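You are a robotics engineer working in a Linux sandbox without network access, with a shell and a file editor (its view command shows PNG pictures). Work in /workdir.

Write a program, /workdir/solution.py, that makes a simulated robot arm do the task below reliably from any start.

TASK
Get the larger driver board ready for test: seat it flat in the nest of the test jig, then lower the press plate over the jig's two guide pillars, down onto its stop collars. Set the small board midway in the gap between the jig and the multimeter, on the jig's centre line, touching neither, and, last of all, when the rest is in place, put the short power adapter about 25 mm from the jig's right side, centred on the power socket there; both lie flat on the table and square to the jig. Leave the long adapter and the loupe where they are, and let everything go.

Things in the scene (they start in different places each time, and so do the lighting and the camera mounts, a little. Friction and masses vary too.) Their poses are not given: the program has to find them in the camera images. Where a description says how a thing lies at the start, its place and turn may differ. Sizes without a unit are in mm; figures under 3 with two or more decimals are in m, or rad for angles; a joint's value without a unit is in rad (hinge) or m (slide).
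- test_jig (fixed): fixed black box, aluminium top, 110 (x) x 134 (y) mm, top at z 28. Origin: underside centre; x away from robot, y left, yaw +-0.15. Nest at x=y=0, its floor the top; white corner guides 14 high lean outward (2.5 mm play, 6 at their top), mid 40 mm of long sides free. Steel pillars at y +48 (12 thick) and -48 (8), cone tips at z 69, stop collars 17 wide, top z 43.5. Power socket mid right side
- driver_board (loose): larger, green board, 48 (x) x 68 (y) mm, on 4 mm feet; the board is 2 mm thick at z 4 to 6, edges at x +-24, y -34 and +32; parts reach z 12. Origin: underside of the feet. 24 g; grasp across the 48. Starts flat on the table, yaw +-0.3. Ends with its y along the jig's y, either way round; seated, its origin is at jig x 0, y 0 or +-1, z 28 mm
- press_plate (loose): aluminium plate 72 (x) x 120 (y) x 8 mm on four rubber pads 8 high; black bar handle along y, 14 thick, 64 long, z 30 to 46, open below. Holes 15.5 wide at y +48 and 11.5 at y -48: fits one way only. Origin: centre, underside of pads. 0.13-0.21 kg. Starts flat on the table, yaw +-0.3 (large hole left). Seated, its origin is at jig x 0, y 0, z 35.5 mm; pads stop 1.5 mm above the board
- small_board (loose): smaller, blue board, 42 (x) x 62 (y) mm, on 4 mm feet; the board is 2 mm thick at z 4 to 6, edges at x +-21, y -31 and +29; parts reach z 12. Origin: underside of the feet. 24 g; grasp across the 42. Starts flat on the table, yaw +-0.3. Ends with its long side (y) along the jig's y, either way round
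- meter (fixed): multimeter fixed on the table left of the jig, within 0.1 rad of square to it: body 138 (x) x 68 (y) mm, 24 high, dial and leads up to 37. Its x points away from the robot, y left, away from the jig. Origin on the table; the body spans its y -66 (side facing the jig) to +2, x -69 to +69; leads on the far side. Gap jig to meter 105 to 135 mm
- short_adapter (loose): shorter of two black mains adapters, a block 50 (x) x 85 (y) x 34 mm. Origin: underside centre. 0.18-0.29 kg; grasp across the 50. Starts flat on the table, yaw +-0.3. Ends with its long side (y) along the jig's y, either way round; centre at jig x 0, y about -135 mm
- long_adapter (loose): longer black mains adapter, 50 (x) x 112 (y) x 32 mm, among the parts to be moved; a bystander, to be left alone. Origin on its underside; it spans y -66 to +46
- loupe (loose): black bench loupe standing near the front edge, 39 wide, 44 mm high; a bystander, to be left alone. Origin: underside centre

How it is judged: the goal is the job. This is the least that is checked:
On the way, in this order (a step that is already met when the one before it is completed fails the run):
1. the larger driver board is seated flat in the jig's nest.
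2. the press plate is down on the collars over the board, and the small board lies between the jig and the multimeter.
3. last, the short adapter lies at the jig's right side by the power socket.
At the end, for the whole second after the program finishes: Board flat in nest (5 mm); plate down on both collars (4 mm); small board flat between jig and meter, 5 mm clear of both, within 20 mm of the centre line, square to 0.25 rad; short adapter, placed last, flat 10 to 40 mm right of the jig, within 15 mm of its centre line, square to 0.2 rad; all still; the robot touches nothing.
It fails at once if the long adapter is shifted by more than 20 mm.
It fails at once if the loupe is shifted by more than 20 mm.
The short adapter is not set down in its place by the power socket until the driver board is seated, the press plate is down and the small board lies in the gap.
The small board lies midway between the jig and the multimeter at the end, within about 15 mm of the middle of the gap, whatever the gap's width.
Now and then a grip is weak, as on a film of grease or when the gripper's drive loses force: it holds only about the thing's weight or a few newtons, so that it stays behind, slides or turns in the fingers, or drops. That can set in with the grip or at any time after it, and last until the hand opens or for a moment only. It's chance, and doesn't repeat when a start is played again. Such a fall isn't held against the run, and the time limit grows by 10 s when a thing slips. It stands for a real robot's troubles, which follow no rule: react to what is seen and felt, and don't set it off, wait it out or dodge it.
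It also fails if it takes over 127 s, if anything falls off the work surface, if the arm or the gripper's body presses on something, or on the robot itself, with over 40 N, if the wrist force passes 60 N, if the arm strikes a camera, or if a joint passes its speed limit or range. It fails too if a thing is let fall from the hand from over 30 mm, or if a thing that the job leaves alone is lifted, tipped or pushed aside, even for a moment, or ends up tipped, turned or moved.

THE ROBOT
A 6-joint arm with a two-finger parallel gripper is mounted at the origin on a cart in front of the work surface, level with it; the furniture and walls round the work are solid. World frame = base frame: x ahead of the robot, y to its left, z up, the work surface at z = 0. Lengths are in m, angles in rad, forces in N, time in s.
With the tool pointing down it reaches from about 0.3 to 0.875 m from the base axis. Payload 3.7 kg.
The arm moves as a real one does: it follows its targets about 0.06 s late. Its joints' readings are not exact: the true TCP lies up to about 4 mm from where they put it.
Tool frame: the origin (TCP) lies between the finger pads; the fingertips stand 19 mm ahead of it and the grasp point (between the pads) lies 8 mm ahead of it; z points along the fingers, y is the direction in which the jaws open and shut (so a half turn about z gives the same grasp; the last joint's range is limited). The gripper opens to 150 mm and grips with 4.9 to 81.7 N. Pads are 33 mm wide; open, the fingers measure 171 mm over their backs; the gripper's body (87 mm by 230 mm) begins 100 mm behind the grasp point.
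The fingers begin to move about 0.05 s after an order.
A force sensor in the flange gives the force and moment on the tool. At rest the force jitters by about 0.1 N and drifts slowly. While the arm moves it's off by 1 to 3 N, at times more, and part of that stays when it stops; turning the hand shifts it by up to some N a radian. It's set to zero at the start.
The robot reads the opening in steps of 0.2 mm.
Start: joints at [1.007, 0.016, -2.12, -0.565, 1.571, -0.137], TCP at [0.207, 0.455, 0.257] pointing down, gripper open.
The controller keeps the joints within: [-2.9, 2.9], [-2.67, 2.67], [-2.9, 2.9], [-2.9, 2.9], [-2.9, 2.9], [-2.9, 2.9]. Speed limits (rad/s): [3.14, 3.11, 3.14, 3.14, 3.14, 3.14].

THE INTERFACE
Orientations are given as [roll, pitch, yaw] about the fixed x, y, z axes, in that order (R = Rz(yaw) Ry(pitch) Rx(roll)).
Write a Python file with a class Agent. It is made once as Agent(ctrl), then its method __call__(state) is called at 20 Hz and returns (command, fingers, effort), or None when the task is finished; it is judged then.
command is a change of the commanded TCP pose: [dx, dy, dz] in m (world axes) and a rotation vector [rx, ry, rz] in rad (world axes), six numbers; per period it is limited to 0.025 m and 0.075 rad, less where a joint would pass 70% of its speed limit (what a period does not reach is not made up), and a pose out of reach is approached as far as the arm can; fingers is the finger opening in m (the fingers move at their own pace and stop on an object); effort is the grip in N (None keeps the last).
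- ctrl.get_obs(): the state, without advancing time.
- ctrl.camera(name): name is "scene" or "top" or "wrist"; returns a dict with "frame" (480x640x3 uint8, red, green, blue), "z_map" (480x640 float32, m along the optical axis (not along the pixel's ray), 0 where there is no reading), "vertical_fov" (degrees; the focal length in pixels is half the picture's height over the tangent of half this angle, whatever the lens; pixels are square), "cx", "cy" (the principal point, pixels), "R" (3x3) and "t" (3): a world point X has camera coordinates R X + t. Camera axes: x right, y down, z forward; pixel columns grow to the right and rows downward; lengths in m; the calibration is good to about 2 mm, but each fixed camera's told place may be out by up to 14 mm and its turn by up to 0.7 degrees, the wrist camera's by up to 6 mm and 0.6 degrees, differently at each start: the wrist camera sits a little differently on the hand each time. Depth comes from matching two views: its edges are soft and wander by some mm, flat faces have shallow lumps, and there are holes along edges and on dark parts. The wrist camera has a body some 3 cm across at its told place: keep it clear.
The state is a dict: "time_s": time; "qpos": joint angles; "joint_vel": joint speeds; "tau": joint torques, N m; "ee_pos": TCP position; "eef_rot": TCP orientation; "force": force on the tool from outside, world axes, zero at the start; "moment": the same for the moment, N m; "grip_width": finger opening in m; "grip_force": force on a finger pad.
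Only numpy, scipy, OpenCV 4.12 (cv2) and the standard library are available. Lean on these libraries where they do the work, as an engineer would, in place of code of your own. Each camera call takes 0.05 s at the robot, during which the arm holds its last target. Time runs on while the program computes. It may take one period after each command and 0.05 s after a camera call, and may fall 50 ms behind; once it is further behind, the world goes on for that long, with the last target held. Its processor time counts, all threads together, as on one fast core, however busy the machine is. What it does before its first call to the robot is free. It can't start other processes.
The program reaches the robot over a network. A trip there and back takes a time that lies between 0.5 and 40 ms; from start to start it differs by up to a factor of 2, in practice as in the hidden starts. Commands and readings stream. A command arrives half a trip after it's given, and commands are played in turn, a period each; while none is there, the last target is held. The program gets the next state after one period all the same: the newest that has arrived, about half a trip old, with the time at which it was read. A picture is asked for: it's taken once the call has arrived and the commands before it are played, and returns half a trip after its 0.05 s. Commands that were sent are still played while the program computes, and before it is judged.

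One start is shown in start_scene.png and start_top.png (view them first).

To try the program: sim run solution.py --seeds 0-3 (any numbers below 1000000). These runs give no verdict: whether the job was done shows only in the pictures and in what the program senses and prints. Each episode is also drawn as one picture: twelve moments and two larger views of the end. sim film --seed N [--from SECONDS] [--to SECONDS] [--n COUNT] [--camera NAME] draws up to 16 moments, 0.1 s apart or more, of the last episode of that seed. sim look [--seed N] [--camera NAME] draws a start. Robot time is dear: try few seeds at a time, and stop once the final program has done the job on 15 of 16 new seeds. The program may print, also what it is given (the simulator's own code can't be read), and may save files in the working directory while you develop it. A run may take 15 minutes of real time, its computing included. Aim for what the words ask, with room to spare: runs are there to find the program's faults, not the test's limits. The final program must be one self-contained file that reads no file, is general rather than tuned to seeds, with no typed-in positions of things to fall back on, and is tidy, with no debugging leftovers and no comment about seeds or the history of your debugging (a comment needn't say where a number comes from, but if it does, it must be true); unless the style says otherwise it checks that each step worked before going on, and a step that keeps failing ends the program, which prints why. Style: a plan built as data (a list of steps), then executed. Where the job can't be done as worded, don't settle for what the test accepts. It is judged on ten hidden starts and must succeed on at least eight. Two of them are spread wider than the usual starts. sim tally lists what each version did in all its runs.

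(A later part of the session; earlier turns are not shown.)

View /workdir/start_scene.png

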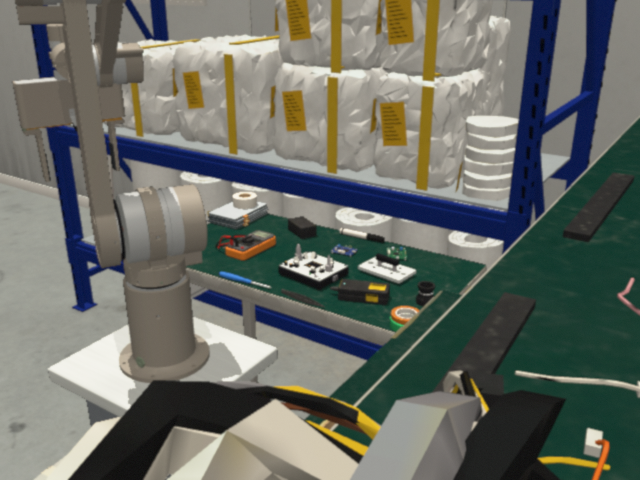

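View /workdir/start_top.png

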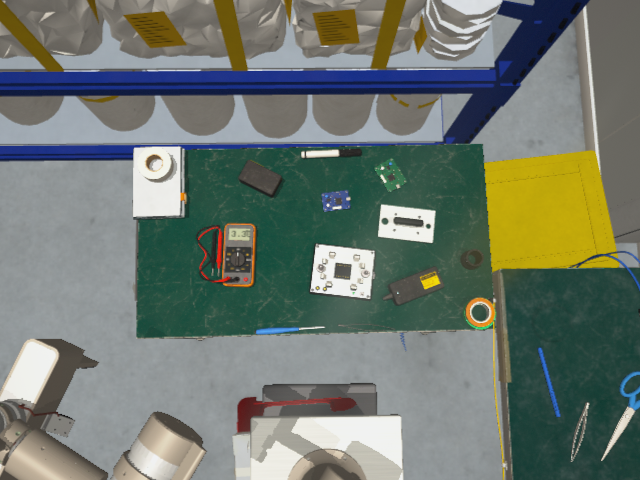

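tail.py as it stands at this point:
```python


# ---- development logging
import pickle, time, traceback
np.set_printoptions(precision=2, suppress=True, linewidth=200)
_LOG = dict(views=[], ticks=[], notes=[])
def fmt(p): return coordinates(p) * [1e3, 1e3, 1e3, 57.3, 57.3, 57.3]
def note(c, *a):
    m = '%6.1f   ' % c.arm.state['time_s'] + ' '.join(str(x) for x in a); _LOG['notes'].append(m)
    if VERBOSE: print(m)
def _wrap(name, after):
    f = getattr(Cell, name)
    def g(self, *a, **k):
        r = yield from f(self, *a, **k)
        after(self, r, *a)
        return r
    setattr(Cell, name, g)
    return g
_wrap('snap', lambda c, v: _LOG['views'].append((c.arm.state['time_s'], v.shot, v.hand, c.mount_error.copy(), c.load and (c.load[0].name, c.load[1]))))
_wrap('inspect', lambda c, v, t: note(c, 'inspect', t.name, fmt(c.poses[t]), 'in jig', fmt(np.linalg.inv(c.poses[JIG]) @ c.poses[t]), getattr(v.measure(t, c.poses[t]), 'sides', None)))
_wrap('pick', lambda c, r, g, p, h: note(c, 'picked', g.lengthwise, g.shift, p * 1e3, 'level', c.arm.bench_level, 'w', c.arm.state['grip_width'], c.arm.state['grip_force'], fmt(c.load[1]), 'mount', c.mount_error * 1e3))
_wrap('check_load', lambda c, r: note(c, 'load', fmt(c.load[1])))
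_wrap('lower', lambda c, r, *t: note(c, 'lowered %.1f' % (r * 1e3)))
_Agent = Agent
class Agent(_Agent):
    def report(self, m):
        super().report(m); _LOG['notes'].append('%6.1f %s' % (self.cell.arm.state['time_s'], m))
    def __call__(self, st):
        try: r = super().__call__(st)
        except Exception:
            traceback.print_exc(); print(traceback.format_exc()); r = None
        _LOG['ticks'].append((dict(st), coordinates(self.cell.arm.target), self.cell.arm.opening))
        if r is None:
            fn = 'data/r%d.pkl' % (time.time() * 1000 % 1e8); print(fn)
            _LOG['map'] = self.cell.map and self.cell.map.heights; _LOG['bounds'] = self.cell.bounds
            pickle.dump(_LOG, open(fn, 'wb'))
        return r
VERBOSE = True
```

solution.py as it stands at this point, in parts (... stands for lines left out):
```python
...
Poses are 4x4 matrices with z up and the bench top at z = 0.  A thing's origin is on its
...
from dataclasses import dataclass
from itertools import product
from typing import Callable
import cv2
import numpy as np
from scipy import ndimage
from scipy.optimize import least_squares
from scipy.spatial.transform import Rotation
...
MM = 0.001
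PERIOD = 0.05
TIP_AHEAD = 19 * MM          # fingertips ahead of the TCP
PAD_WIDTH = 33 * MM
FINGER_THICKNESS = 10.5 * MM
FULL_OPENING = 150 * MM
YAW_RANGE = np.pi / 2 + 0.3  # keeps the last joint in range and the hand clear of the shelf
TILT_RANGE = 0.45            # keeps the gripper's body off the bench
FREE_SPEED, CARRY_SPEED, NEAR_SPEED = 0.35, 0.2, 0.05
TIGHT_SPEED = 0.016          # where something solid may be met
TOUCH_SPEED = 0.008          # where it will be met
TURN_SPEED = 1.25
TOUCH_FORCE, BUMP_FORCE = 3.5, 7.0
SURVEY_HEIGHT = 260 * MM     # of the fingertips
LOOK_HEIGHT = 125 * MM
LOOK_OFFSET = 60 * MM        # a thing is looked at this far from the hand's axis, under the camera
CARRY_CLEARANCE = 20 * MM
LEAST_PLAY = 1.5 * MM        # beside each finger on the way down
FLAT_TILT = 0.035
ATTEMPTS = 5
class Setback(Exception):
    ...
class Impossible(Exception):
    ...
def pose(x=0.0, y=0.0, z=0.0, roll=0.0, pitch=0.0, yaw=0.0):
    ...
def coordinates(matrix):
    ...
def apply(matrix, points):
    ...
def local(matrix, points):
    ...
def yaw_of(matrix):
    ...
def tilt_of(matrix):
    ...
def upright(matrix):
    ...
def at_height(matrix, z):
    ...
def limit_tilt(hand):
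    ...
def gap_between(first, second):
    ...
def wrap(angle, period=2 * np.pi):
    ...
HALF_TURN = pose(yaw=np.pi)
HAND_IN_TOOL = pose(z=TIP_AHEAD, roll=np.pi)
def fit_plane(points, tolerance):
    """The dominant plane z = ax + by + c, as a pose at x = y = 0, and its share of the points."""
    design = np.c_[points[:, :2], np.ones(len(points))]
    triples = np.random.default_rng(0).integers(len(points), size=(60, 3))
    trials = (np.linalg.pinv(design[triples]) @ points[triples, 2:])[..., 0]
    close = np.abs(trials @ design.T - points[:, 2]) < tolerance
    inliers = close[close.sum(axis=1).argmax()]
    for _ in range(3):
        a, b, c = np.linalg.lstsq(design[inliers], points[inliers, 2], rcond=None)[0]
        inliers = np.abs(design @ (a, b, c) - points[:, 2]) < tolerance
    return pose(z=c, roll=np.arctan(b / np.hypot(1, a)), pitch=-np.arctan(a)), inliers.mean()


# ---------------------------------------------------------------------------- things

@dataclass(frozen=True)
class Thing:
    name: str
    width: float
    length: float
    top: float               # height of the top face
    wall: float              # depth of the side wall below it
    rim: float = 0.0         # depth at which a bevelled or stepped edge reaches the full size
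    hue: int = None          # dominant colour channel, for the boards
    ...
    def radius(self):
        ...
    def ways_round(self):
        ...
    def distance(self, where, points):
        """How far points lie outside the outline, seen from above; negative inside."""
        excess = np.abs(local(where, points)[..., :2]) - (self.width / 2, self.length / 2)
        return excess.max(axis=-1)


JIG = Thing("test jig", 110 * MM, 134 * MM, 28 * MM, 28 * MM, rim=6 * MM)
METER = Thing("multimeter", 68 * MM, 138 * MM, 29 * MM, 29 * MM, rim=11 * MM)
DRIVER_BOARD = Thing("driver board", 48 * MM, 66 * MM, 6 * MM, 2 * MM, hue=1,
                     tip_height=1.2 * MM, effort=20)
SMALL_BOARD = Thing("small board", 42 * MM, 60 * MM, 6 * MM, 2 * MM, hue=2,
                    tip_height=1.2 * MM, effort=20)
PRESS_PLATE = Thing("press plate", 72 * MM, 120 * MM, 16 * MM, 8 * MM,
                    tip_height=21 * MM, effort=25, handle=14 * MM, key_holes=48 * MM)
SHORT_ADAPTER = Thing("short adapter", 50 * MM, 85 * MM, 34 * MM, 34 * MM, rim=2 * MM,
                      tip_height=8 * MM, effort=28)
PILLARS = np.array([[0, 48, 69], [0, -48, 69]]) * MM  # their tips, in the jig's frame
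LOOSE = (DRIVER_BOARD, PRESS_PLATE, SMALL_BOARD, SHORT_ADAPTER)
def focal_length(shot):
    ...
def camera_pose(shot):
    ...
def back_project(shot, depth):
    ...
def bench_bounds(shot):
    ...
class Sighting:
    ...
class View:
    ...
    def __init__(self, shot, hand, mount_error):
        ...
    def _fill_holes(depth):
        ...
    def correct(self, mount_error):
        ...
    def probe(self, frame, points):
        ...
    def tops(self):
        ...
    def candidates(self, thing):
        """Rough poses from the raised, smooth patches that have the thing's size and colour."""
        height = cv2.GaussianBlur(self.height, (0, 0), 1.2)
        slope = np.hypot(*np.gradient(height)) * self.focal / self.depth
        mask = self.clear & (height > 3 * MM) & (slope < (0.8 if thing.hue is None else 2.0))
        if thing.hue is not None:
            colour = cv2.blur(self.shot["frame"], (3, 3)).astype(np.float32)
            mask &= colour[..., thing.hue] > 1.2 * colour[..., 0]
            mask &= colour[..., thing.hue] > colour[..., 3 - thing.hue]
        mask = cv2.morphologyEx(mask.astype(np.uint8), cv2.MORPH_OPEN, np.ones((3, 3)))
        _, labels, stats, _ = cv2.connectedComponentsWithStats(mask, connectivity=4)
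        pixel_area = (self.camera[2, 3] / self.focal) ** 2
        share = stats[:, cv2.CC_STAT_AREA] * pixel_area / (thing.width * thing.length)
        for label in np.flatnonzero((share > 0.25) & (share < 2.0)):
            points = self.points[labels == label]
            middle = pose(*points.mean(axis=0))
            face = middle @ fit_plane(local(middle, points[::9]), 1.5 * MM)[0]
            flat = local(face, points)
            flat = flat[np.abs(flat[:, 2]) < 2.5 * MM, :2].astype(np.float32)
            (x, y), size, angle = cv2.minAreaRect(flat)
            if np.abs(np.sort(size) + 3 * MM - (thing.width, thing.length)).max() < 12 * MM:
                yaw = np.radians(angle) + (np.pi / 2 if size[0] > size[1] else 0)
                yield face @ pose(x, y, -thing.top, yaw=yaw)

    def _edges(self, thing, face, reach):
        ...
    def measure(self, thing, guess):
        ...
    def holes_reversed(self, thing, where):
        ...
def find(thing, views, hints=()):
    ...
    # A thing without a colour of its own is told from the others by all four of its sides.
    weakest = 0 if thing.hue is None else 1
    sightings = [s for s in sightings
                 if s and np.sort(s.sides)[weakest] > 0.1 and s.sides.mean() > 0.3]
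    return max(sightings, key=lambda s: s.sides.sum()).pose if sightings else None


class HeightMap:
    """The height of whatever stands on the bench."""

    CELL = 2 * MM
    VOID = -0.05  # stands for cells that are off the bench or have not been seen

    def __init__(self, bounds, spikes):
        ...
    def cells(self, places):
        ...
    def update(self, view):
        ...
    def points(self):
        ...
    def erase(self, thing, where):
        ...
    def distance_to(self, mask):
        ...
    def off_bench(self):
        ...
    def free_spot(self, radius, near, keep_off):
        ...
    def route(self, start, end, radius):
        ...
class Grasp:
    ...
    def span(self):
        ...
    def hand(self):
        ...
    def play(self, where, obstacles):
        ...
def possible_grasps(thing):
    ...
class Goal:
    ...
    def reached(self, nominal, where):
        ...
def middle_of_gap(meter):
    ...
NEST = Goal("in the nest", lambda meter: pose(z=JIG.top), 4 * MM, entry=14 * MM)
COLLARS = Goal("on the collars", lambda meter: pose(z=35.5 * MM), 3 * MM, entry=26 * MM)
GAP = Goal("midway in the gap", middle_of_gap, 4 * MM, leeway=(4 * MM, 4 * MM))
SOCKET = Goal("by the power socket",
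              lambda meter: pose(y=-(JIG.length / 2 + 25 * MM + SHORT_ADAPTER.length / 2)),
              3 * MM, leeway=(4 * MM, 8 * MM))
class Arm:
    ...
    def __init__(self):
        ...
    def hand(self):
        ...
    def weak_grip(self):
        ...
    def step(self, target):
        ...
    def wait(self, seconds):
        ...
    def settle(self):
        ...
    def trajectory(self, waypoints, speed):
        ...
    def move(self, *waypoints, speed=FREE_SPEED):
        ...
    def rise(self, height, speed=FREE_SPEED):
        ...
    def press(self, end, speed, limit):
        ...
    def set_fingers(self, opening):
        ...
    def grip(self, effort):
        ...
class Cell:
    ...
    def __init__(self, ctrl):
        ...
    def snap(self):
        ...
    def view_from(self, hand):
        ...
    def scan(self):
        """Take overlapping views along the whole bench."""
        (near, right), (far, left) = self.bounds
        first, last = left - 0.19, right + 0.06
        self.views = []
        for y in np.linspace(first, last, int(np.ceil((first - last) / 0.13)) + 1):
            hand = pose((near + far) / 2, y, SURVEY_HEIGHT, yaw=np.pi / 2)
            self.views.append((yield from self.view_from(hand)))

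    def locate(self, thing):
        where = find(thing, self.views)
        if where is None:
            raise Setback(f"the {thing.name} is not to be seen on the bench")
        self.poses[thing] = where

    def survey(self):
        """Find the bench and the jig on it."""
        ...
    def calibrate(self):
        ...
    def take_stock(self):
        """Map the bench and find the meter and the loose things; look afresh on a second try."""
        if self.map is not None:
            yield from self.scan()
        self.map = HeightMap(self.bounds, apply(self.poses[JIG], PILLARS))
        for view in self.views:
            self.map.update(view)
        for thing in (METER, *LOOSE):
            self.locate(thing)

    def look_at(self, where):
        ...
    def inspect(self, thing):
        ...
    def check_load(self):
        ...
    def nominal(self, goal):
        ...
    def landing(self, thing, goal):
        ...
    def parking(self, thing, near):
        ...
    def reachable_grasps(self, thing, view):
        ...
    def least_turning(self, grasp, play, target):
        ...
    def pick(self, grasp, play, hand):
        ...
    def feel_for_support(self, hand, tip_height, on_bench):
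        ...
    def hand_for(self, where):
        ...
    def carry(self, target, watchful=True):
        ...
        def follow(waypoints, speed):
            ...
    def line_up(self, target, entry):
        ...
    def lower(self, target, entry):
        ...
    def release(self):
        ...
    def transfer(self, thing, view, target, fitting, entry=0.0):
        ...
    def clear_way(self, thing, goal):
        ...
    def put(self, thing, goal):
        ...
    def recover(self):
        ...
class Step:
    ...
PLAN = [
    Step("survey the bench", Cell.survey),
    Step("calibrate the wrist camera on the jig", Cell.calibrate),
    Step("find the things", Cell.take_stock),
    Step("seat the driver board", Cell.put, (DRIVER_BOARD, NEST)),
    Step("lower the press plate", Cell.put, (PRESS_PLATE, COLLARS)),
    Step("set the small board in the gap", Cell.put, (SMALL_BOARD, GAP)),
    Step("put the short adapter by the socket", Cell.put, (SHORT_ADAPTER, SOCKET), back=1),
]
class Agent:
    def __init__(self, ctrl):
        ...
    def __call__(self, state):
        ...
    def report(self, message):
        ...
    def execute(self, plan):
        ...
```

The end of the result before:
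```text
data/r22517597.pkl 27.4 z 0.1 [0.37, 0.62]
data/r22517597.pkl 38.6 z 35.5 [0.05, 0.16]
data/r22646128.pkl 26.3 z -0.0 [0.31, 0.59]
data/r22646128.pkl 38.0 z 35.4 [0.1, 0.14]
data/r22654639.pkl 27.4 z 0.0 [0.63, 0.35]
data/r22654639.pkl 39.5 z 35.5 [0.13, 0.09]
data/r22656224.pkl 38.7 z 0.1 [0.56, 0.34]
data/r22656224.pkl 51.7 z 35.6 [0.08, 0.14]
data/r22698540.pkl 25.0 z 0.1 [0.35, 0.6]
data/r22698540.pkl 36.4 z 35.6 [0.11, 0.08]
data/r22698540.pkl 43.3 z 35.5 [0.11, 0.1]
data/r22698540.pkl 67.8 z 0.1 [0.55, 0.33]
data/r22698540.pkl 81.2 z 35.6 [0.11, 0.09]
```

```bash
cd /workdir; cat > inject.py <<'E'
_A2 = Agent
class Agent(_A2):
    done = None; left = 0
    def __call__(self, st):
        r = super().__call__(st); c = self.cell
        if self.done is None: self.done = set()
        if r is None: return r
        if c.load and c.load[0].name in DROPS and c.load[0] not in self.done:
            th = c.load[0]; goal = {s.arguments[0]: s.arguments[1] for s in PLAN if s.arguments}[th]
            rng = np.random.default_rng(int(c.poses[JIG][0, 3] * 500) + len(th.name))
            d = rng.uniform(*DROPS[th.name])
            if gap_between(c.arm.hand, c.nominal(goal)) < d:
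                self.done.add(th); self.left = 4; self.w = st['grip_width'] + 0.003
                note(c, 'INJECT drop', th.name, 'at %.0f mm, z %.0f' % (d * 1e3, (c.arm.hand @ c.load[1])[2, 3] * 1e3))
        if self.left:
            self.left -= 1; return r[0], self.w, r[2]
        return r
E
(cat solution.py tail.py inject.py; echo "DROPS={'driver board':(.003,.06),'press plate':(.003,.08)}") > dev.py; sim run dev.py --seeds 1,2,3 | grep -v picked
```

```text
seed 1: ran (58.76 s, 0.82 s of it while the program computed)
  peaks (forces smoothed over 0.04 s; joint_speed as a share of its limit): {'wrist_N': 16.52, 'joint_speed': 0.51}
  printed:
       5.6 s  survey the bench: done
      10.5 s  calibrate the wrist camera on the jig: done
      10.5 s  find the things: done
      12.9   inspect driver board [ 567.51 -164.81   -0.13    0.      0.    108.88] in jig [  12.71 -243.8    -0.13    0.      0.    101.32] [1.   1.   0.83 1.  ]
      18.0   load [-0.1  -0.22 -0.94  0.07 -0.05 89.82]
      19.6   INJECT drop driver board at 14 mm, z 87
      20.0 s  seat the driver board: it slipped in the fingers
      22.0   inspect driver board [ 522.89   76.12   27.86    0.      0.   -173.48] in jig [  0.19   0.91  27.86   0.     0.   178.98] [0.93 0.7  0.67 0.57]
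      22.0 s  seat the driver board: done
      23.0   inspect press plate [652.89 174.86   0.06   0.     0.    -3.49] in jig [142.06  81.68   0.06   0.     0.   -11.06] [1. 1. 1. 1.]
      27.2   load [ -0.55  -0.22 -20.9   -0.02   0.11 -89.92]
      28.2   INJECT drop press plate at 36 mm, z 87
      28.5 s  lower the press plate: it slipped in the fingers
      30.4   inspect press plate [523.88  76.09  35.63   0.     0.     7.14] in jig [ 1.17  0.75 35.63  0.    0.   -0.42] [1. 1. 1. 1.]
      30.4 s  lower the press plate: done
      31.9   inspect small board [518.92 -65.71  -0.16   0.     0.   126.21] in jig [ -22.41 -139.17   -0.16    0.      0.    118.64] [1.   1.   0.77 1.  ]
      36.9   load [-0.43 -0.14 -1.23  0.01 -0.01 89.6 ]
      39.5   load [-0.55 -0.24 -1.25 -0.01  0.07 89.87]
      42.2   lowered -0.2
      44.6   inspect small board [ 506.65  201.31   -0.05    0.      0.   -172.24] in jig [   0.57  127.14   -0.05    0.      0.   -179.81] [1.   1.   0.77 1.  ]
      44.6 s  set the small board in the gap: done
      47.1   inspect short adapter [ 596.29 -291.86    0.11    0.      0.     50.14] in jig [  24.52 -373.53    0.11    0.      0.     42.58] [1. 1. 1. 1.]
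      51.1   load [ 0.4  -0.3  -7.52  0.07  0.02 89.91]
      53.0   load [ 0.48  0.08 -7.02 -0.04 -0.09 89.96]
      55.0   lowered 0.1
      57.3   inspect short adapter [541.42 -57.62   0.02   0.     0.     7.26] in jig [   0.96 -134.11    0.02    0.      0.     -0.31] [1. 1. 1. 1.]
      57.3 s  put the short adapter by the socket: done
      57.3 s  the job is done
    data/r22945754.pkl
seed 2: ran (58.38 s, 0.75 s of it while the program computed)
  peaks (forces smoothed over 0.04 s; joint_speed as a share of its limit): {'wrist_N': 15.43, 'joint_speed': 0.46}
  printed:
       5.6 s  survey the bench: done
      10.2 s  calibrate the wrist camera on the jig: done
      10.2 s  find the things: done
      12.3   inspect driver board [ 589.58 -198.88   -0.23    0.      0.     68.52] in jig [ 142.74 -125.22   -0.23    0.      0.     76.3 ] [1.   1.   0.83 1.  ]
      17.3   load [ 0.09  0.55 -1.3   0.08 -0.   90.07]
      18.7   INJECT drop driver board at 8 mm, z 87
      19.0 s  seat the driver board: it slipped in the fingers
      21.0   inspect driver board [464.18 -55.59  27.72   0.     0.    -7.76] in jig [-0.91 -0.22 27.72  0.    0.    0.03] [0.87 0.67 0.53 0.73]
      21.0 s  seat the driver board: done
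      22.4   inspect press plate [ 658.08 -107.04   -0.08    0.      0.     51.23] in jig [198.17 -24.95  -0.08   0.     0.    59.01] [1. 1. 1. 1.]
      26.5   load [  0.22   0.44 -20.59   0.06   0.03  89.86]
      27.7   INJECT drop press plate at 39 mm, z 88
      28.0 s  lower the press plate: it slipped in the fingers
      29.9   inspect press plate [463.76 -55.64  35.37   0.     0.    -9.36] in jig [-1.32 -0.34 35.37  0.    0.   -1.58] [1. 1. 1. 1.]
      29.9 s  lower the press plate: done
      32.5   inspect small board [681.45 138.75  -0.15   0.     0.   135.67] in jig [188.05 221.74  -0.15   0.     0.   143.45] [1.   1.   0.83 1.  ]
      37.4   load [-0.58  0.56 -1.21  0.09 -0.06 89.96]
      39.2   load [-0.48  0.38 -0.37  0.03  0.   89.86]
      41.4   lowered -0.4
      43.8   inspect small board [484.08  74.26  -0.2    0.     0.   172.33] in jig [   1.23  131.12   -0.2     0.      0.   -179.91] [1.   1.   0.83 1.  ]
      43.8 s  set the small board in the gap: done
      45.4   inspect short adapter [608.37  57.63  -0.13   0.     0.    98.46] in jig [126.62 131.47  -0.13   0.     0.   106.24] [1. 1. 1. 1.]
      49.6   load [ 0.24  0.55 -7.59  0.03  0.   89.99]
      52.1   load [-0.07  0.06 -7.17  0.03  0.05 90.27]
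      54.6   lowered -0.3
      56.9   inspect short adapter [ 447.64 -188.84   -0.12    0.      0.    171.91] in jig [   0.75 -134.49   -0.12    0.      0.    179.69] [1. 1. 1. 1.]
      56.9 s  put the short adapter by the socket: done
      56.9 s  the job is done
    data/r22948730.pkl
seed 3: stopped at 97.80 s: the program stopped with an error, or used up its computing time (97.8 s, 1.1 s of it while the program computed)
  peaks (forces smoothed over 0.04 s; joint_speed as a share of its limit): {'wrist_N': 38.38, 'joint_speed': 0.51}
  printed:
    Traceback (most recent call last):
      File "/workdir/dev.py", line 1028, in __call__
        r = super().__call__(st); c = self.cell
      File "/workdir/dev.py", line 1021, in __call__
        pickle.dump(_LOG, open(fn, 'wb'))
        ~~~~~~~~~~~^^^^^^^^^^^^^^^^^^^^^^
    OSError: [Errno 27] File too large
       5.7 s  survey the bench: done
      10.8 s  calibrate the wrist camera on the jig: done
      10.8 s  find the things: the multimeter is not to be seen on the bench
      18.1 s  find the things: the multimeter is not to be seen on the bench
      24.4 s  find the things: the multimeter is not to be seen on the bench
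      30.8 s  find the things: the multimeter is not to be seen on the bench
      37.0 s  find the things: done
      39.4   inspect driver board [ 575.92 -167.97   -0.14    0.      0.     78.14] in jig [ 105.01 -279.89   -0.14    0.      0.     76.89] [1.   1.   1.   0.83]
      44.5   load [ 0.42 -0.52 -1.1   0.03 -0.01 89.8 ]
      46.6   INJECT drop driver board at 8 mm, z 89
      47.0 s  seat the driver board: it slipped in the fingers
      49.0   inspect driver board [464.23 109.78  27.81   0.     0.    -1.44] in jig [-0.61  0.22 27.81  0.    0.   -2.69] [0.87 0.83 0.73 0.73]
      49.0 s  seat the driver board: done
      50.2   inspect press plate [ 690.17  168.64    0.07    0.      0.   -135.03] in jig [ 226.55   54.14    0.07    0.      0.   -136.28] [1.   1.   0.93 1.  ]
      54.2   load [ -0.14   0.01 -20.81  -0.06  -0.09 -89.93]
      56.1   INJECT drop press plate at 39 mm, z 87
      56.4 s  lower the press plate: it slipped in the fingers
      61.2   inspect press plate [586.85 107.87   0.05   0.     0.    18.03] in jig [121.94  -4.36   0.05   0.     0.    16.78] [1. 1. 1. 1.]
      65.6   load [ -0.27   0.09 -20.53   0.02   0.06  90.06]
      66.8   load [ -0.57   0.22 -20.12  -0.     0.05  89.93]
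      70.8   lowered -0.2
      73.1   inspect press plate [464.38 109.15  35.55   0.     0.     1.32] in jig [-0.48 -0.42 35.55  0.    0.    0.07] [1. 1. 1. 1.]
      73.1 s  lower the press plate: done
      74.8   inspect small board [630.91 107.37  -0.14   0.     0.    66.03] in jig [165.98  -5.82  -0.14   0.     0.    64.79] [1.   1.   0.77 1.  ]
      79.7   load [ 0.41 -0.34 -0.73  0.07  0.03 89.91]
      81.4   load [ 0.51 -0.58 -0.19  0.04 -0.1  89.84]
      83.4   lowered -0.7
      85.8   inspect small board [463.1  237.87  -0.12   0.     0.     1.21] in jig [  1.04 128.3   -0.12   0.     0.    -0.04] [1.   1.   0.77 1.  ]
      85.8 s  set the small board in the gap: done
      88.4   inspect short adapter [549.56 -10.09   0.02   0.     0.   145.79] in jig [  82.09 -121.49    0.02    0.      0.    144.54] [1. 1. 1. 1.]
      92.5   load [ 0.47 -0.3  -7.26  0.02 -0.03 89.98]
      93.5   load [ 0.26 -0.41 -6.96  0.03  0.08 89.85]
      95.5   lowered -0.0
      97.8   inspect short adapter [ 467.99  -25.28    0.      0.      0.   -178.81] in jig [   0.21 -134.9     0.      0.      0.    179.97] [1. 1. 1. 1.]
      97.8 s  put the short adapter by the socket: done
      97.8 s  the job is done
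    data/r22984889.pkl
seed 1 drawn, picture: /workdir/pics/film_12_1.png
seed 2 drawn, picture: /workdir/pics/film_12_2.png
seed 3 drawn, picture: /workdir/pics/film_12_3.png
3 run
```

```bash
cd /workdir; ls -la data | tail -4; rm -f data/r22984889.pkl; mkdir -p data/old; mv data/r*.pkl data/old/
python3 - <<'E'
s=open('tail.py').read()
s=s.replace("pickle.dump(_LOG, open(fn, 'wb'))","_LOG['views'] = _LOG['views'][:7] + _LOG['views'][7:][-20:]; pickle.dump(_LOG, open(fn, 'wb'))")
s=s.replace("        _LOG['ticks'].append","        if _LOG['ticks'] and np.linalg.norm(st['force'] - _LOG['ticks'][-1][0]['force']) > 20: note(self.cell, 'FORCE JUMP', st['force'] - _LOG['ticks'][-1][0]['force'])\n        _LOG['ticks'].append")
open('tail.py','w').write(s)
E
(cat solution.py tail.py; echo "PLAN=PLAN[:3]; ATTEMPTS=1") > dev.py; sim run dev.py --seeds 3,20,71,52 | grep -v peaks
cat > off5.py <<'E'
import pickle,glob,numpy as np,sys
from solution import *
np.set_printoptions(precision=2,suppress=True,linewidth=200)
for fn in sorted(glob.glob('data/r*')+glob.glob('data/old/r*')):
    L=pickle.load(open(fn,'rb'));vs=[View(s,h,m) for t,s,h,m,ld in L['views'][:7] if h[2,3]>.2]
    print(fn)
    for th in (METER,JIG,*LOOSE):
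        r=[]
        for i,v in enumerate(vs):
            for g in v.candidates(th):
                s=v.measure(th,g)
                if th is METER: print('    ',i,s and (coordinates(s.pose)*[1e3,1e3,1e3,1,1,57.3],s.sides))
                r.append((i,s and round(float(s.sides.min()),2)))
        print('  ',th.name,r)
E
python3 off5.py
```

```text
-rw-r--r-- 1 agent agent 59879886 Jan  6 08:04 r22698540.pkl
-rw-r--r-- 1 agent agent 46332011 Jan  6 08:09 r22945754.pkl
-rw-r--r-- 1 agent agent 46328975 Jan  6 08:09 r22948730.pkl
-rw-r--r-- 1 agent agent 67108864 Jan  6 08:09 r22984889.pkl
seed 3: ran (12.55 s, 0.19 s of it while the program computed)
  printed:
       5.7 s  survey the bench: done
      10.8 s  calibrate the wrist camera on the jig: done
      10.8 s  find the things: the multimeter is not to be seen on the bench
      11.2 s  stopped, 'find the things' failed 1 times: the multimeter is not to be seen on the bench
    data/r23018290.pkl
seed 20: ran (12.51 s, 0.5 s of it while the program computed)
  printed:
       5.6 s  survey the bench: done
      10.7 s  calibrate the wrist camera on the jig: done
      10.7 s  find the things: done
      10.7 s  the job is done
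    data/r23022522.pkl
seed 71: ran (12.47 s, 0.2 s of it while the program computed)
  printed:
       5.6 s  survey the bench: done
      10.7 s  calibrate the wrist camera on the jig: done
      10.7 s  find the things: the multimeter is not to be seen on the bench
      11.2 s  stopped, 'find the things' failed 1 times: the multimeter is not to be seen on the bench
    data/r23020962.pkl
seed 52: ran (11.97 s, 0.42 s of it while the program computed)
  printed:
       5.7 s  survey the bench: done
      10.2 s  calibrate the wrist camera on the jig: done
      10.2 s  find the things: done
      10.2 s  the job is done
    data/r23023723.pkl
seed 3 drawn, picture: /workdir/pics/film_16_3.png
seed 20 drawn, picture: /workdir/pics/film_16_20.png
seed 52 drawn, picture: /workdir/pics/film_16_52.png
seed 71 drawn, picture: /workdir/pics/film_16_71.png
4 run
data/old/r22517597.pkl
     0 (array([475.63, 293.13,  -0.21,   0.  ,   0.  ,  84.07]), array([0.9 , 0.9 , 0.2 , 0.83]))
   multimeter [(0, 0.2)]
   test jig [(0, 0.43), (1, 0.83), (2, 0.93), (4, 0.0)]
   driver board [(0, 0.83), (1, 0.83)]
   press plate [(0, 0.0), (0, 1.0), (1, 1.0), (2, 1.0)]
   small board [(2, 0.93), (3, 0.87), (4, 0.8)]
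   short adapter [(1, 0.87), (2, 1.0), (3, 1.0)]
data/old/r22646128.pkl
     0 (array([486.24, 258.29,  -0.36,   0.  ,   0.  ,  79.49]), array([0.8 , 0.73, 0.33, 0.93]))
     1 (array([487.94, 261.36,  -0.35,   0.  ,   0.  ,  79.7 ]), array([0.07, 0.9 , 0.03, 0.83]))
   multimeter [(0, 0.33), (1, 0.03)]
   test jig [(1, 0.6), (2, 0.87), (4, 0.0)]
   driver board [(1, 0.9), (2, 0.87), (3, 0.8)]
   press plate [(0, 0.0), (0, 0.3), (1, 0.0), (1, 0.97), (2, 0.5)]
   small board [(0, 0.73), (1, 0.8)]
   short adapter [(3, 0.9), (4, 0.9)]
data/old/r22654639.pkl
     0 (array([455.28, 206.17,  -0.36,   0.  ,   0.  ,  95.31]), array([0.8 , 0.8 , 0.23, 0.83]))
     1 (array([454.96, 207.79,  -0.35,   0.  ,   0.  ,  97.81]), array([0.83, 0.63, 0.37, 0.83]))
   multimeter [(0, 0.23), (1, 0.37)]
   test jig [(1, 0.8), (2, 0.83)]
   driver board [(1, 0.8), (2, 0.0)]
   press plate [(0, 0.0), (1, 0.0), (2, 0.37), (3, 0.6), (4, 0.97)]
   small board [(1, 1.0), (2, 0.9), (3, 0.77)]
   short adapter [(2, 0.17), (3, 0.5), (4, 0.97)]
data/old/r22656224.pkl
     0 (array([506.75, 252.36,  -0.09,   0.  ,   0.  ,  81.39]), array([0.7 , 0.87, 0.6 , 0.93]))
     1 (array([507.54, 255.35,  -0.08,   0.  ,   0.  ,  81.18]), array([0.  , 0.87, 0.5 , 0.9 ]))
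   multimeter [(0, 0.6), (1, 0.0)]
   test jig [(1, 0.97), (2, 0.97)]
   driver board [(0, 0.53), (1, 0.77), (2, 0.77)]
   press plate [(0, 0.0), (1, 0.0), (2, 0.97)]
   small board [(3, 0.77), (4, 0.8)]
   short adapter [(0, 0.93), (1, 1.0)]
data/old/r22698540.pkl
     0 (array([515.91, 232.14,  -0.11,   0.  ,   0.  ,  79.93]), array([0.8 , 0.87, 0.67, 0.8 ]))
     1 (array([516.5 , 233.55,  -0.12,   0.  ,   0.  ,  78.91]), array([0.63, 0.67, 0.73, 0.87]))
   multimeter [(0, 0.67), (1, 0.63)]
   test jig [(1, 0.9), (2, 0.97)]
   driver board [(2, 0.77), (3, 0.87), (4, 0.83)]
   press plate [(0, 0.0), (1, 0.0), (1, 1.0), (2, 1.0), (3, 1.0)]
   small board [(3, 0.73), (4, 0.8)]
   short adapter [(0, 0.97), (1, 1.0), (2, 0.0)]
data/old/r22945754.pkl
     0 (array([481.25, 290.94,  -0.19,   0.  ,   0.  ,  96.88]), array([0.93, 0.9 , 0.6 , 0.9 ]))
   multimeter [(0, 0.6)]
   test jig [(0, 0.27), (1, 0.8), (2, 0.97)]
   driver board [(2, 0.8), (3, 0.77), (4, 0.83)]
   press plate [(0, 0.0), (0, 0.47), (1, 0.97)]
   small board [(1, 0.77), (2, 0.77), (3, 0.7)]
   short adapter [(3, 0.0), (3, 0.9), (4, 1.0)]
data/old/r22948730.pkl
     0 (array([494.32, 165.21,  -0.37,   0.  ,   0.  ,  77.49]), array([0.9 , 0.13, 0.57, 0.87]))
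     1 (array([495.61, 167.54,  -0.28,   0.  ,   0.  ,  78.75]), array([0.73, 0.87, 0.6 , 0.83]))
   multimeter [(0, 0.13), (1, 0.6)]
   test jig [(1, 0.27), (2, 0.83), (3, 0.87), (4, 0.0)]
   driver board [(2, 0.9), (3, 0.93), (4, 0.8)]
   press plate [(0, 0.0), (1, 0.0), (1, 0.5), (2, 0.53), (3, 0.97)]
   small board [(0, 0.73), (1, 0.87), (2, 0.63)]
   short adapter [(0, 0.93), (1, 0.97), (2, 1.0)]
data/r23018290.pkl
     0 (array([441.64, 331.38,  -0.25,   0.  ,   0.  ,  87.85]), array([0.93, 0.5 , 0.03, 0.83]))
   multimeter [(0, 0.03)]
   test jig [(0, 0.23), (1, 0.93)]
   driver board [(2, 0.8), (3, 0.83), (4, 0.83)]
   press plate [(0, 0.0), (0, 0.23), (1, 1.0)]
   small board [(0, 0.83), (1, 0.83), (2, 0.8)]
   short adapter [(1, 0.9), (2, 1.0), (3, 0.0)]
data/r23020962.pkl
     0 (array([428.42, 360.36,  -0.06,   0.  ,   0.  ,  88.88]), array([0.87, 0.6 , 0.03, 0.87]))
   multimeter [(0, 0.03)]
   test jig [(0, 0.8), (1, 0.93)]
   driver board [(0, 1.0), (1, 0.8)]
   press plate [(0, 0.0), (3, 0.87), (4, 0.97)]
   small board [(1, 0.73), (2, 0.77), (4, None)]
   short adapter [(1, 0.97), (2, 0.97), (3, 0.27)]
data/r23022522.pkl
     0 (array([425.21, 348.42,  -0.26,   0.  ,   0.  ,  95.33]), array([0.93, 0.23, 0.13, 0.8 ]))
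     3 None
   multimeter [(0, 0.13), (3, None)]
   test jig [(0, 0.67), (1, 0.97)]
   driver board [(3, 0.83), (4, 0.77)]
   press plate [(0, 0.0), (0, 0.4), (1, 0.9), (3, 0.0)]
   small board [(2, 0.3), (3, 0.8), (4, 0.73)]
   short adapter [(0, 0.8), (1, 0.97)]
data/r23023723.pkl
     0 (array([509.01, 153.21,  -0.03,   0.  ,   0.  ,  76.3 ]), array([0.87, 0.33, 0.77, 0.87]))
     1 (array([510.28, 156.33,  -0.03,   0.  ,   0.  ,  75.71]), array([0.93, 0.87, 0.53, 0.9 ]))
   multimeter [(0, 0.33), (1, 0.53)]
   test jig [(1, 0.4), (2, 0.97), (3, 0.97), (4, 0.0)]
   driver board [(2, 0.83), (3, 0.83), (4, 0.7)]
   press plate [(0, 0.0), (0, 0.47), (1, 0.0), (1, 1.0)]
   small board [(2, 0.77), (3, 0.9), (4, 0.87)]
   short adapter [(1, 0.9), (2, 1.0), (3, 0.0)]
```

```bash
cd /workdir; python3 - <<'E'
s=open('solution.py').read()
def rep(a,b):
    global s
    assert s.count(a)==1,(s.count(a),a)
    s=s.replace(a,b)
def block(a,b,new):
    global s
    i=s.index(a);j=s.index(b,i);s=s[:i]+new+s[j:]
rep('''    hue: int = None ''','''    sides: int = 4           # how many sides of its outline must be seen to know it
    hue: int = None ''')
rep('rim=11 * MM)','rim=11 * MM, sides=3)')
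rep('hue=1,','sides=3, hue=1,');rep('hue=2,','sides=3, hue=2,')
block('def find(','class HeightMap','''def find(thing, views, hints=(), plausible=lambda where: True):
    """The pose at which the thing's outline is best seen in any of the views, or None."""
    sightings = [view.measure(thing, guess)
                 for view in views for guess in (*view.candidates(thing), *hints)]
    sightings = [s for s in sightings if s and np.sum(s.sides > 0.15) >= thing.sides
                 and s.sides.mean() > 0.3 and plausible(s.pose)]
    return max(sightings, key=lambda s: s.sides.sum()).pose if sightings else None


''')
rep('''    def locate(self, thing):
        where = find(thing, self.views)
''','''    def locate(self, thing, **options):
        where = find(thing, self.views, **options)
''')
rep('''        for thing in (METER, *LOOSE):
            self.locate(thing)
''','''        self.locate(METER, plausible=self.left_of_jig)
        for thing in LOOSE:
            self.locate(thing)

    def left_of_jig(self, where):
        x, y, _ = local(self.poses[JIG], where[:3, 3])
        return abs(x) < JIG.width and y > JIG.length
''')
rep('left - 0.19, right + 0.06','left - 0.165, right + 0.06'); rep('/ 0.13)','/ 0.14)')
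rep('''            if np.abs(np.sort(size) + 3 * MM - (thing.width, thing.length)).max() < 12 * MM:
''','''            if np.abs(np.sort(size) + 4 * MM - (thing.width, thing.length)).max() < 15 * MM:
''')
open('solution.py','w').write(s)
E
cat > off5.py <<'E'
import pickle,glob,numpy as np,sys,solution
from solution import *
np.set_printoptions(precision=1,suppress=True,linewidth=200)
mar=cv2.minAreaRect;last=[None]
def spy(p):
    r=mar(p);last[0]=np.sort(r[1])*1e3;return r
cv2.minAreaRect=spy
for fn in sorted(glob.glob('data/r*')+glob.glob('data/old/r*')):
    L=pickle.load(open(fn,'rb'));vs=[View(s,h,m) for t,s,h,m,ld in L['views'][:7] if h[2,3]>.2]
    out=[]
    for th in (METER,JIG,*LOOSE):
        w=find(th,vs);r=[];wrong=0
        for i,v in enumerate(vs):
            for g in v.candidates(th):
                s=v.measure(th,g)
                if s and np.sum(s.sides>.15)>=th.sides and s.sides.mean()>.3:
                    if gap_between(s.pose,w)<.01: r.append(last[0]+4-np.array([th.width,th.length])*1e3)
                    else: wrong+=1
        out.append('%s n%d %s%s'%(th.name[:6],len(r),min(r,key=lambda a:abs(a).max()),' WRONG' if wrong else ''))
    print(' | '.join(out))
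E
python3 off5.py
```

```text
multim n1 [-5.6 -9. ] | test j n3 [-4.6 -4.5] | driver n2 [4.9 5.1] | press  n3 [ 0.5 -0.1] | small  n3 [4.  5.3] | short  n3 [-1.9 -2.5]
multim n1 [-6.  -8.5] | test j n2 [-5.1 -5.3] | driver n3 [4.5 4.1] | press  n3 [ 1.3 -1.1] | small  n2 [3.2 4.7] | short  n2 [-2.3 -3.5]
multim n2 [-5.7 -7.2] | test j n2 [-5.3 -5. ] | driver n3 [4.9 5.2] | press  n3 [ 0.7 -0.5] | small  n3 [4.  5.8] | short  n3 [-0.8 -2.6]
multim n2 [-5.6 -6.5] | test j n2 [-4.8 -3.1] | driver n3 [4.8 5.1] | press  n1 [ 0. -0.] | small  n2 [3.8 3.9] | short  n2 [-1.3 -1.8]
multim n2 [-5.8 -5.9] | test j n2 [-4.3 -4.9] | driver n3 [4.5 4.7] | press  n3 [0.1 0.2] | small  n2 [3. 5.] | short  n2 [-2.6 -3.7]
multim n1 [-5.5 -7.4] | test j n3 [-4.8 -4.1] | driver n3 [4.  4.7] | press  n2 [ 0.3 -0. ] | small  n3 [4.6 4.8] | short  n2 [-1.7 -1.9]
multim n2 [-6.7 -6.9] | test j n3 [-4.8 -4. ] | driver n3 [5.1 4.5] | press  n3 [0.2 0.3] | small  n3 [4.1 4. ] | short  n3 [-2.7 -2.7]
multim n1 [-6.5 -8.1] | test j n2 [-4.3 -4.8] | driver n3 [4.3 4. ] | press  n2 [ 0.4 -0.9] | small  n3 [5.1 5.9] | short  n2 [-2.6 -3.4]
multim n1 [-5.6 -7.9] | test j n2 [-4.8 -5.1] | driver n2 [4.  5.7] | press  n2 [0.6 0.6] | small  n2 [5.1 4.2] | short  n3 [-1.2 -1.5]
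multim n1 [-5.7 -6.7] | test j n2 [-4.8 -5.4] | driver n2 [4.8 5.4] | press  n2 [ 0.5 -2.1] | small  n3 [5.7 3.5] | short  n2 [-0.7 -1.8]
multim n2 [-5.4 -6.6] | test j n3 [-3.9 -2.6] | driver n3 [4.3 5.8] | press  n2 [ 0.  -1.1] | small  n3 [3.5 4.9] | short  n2 [-1.2 -2.9]
```

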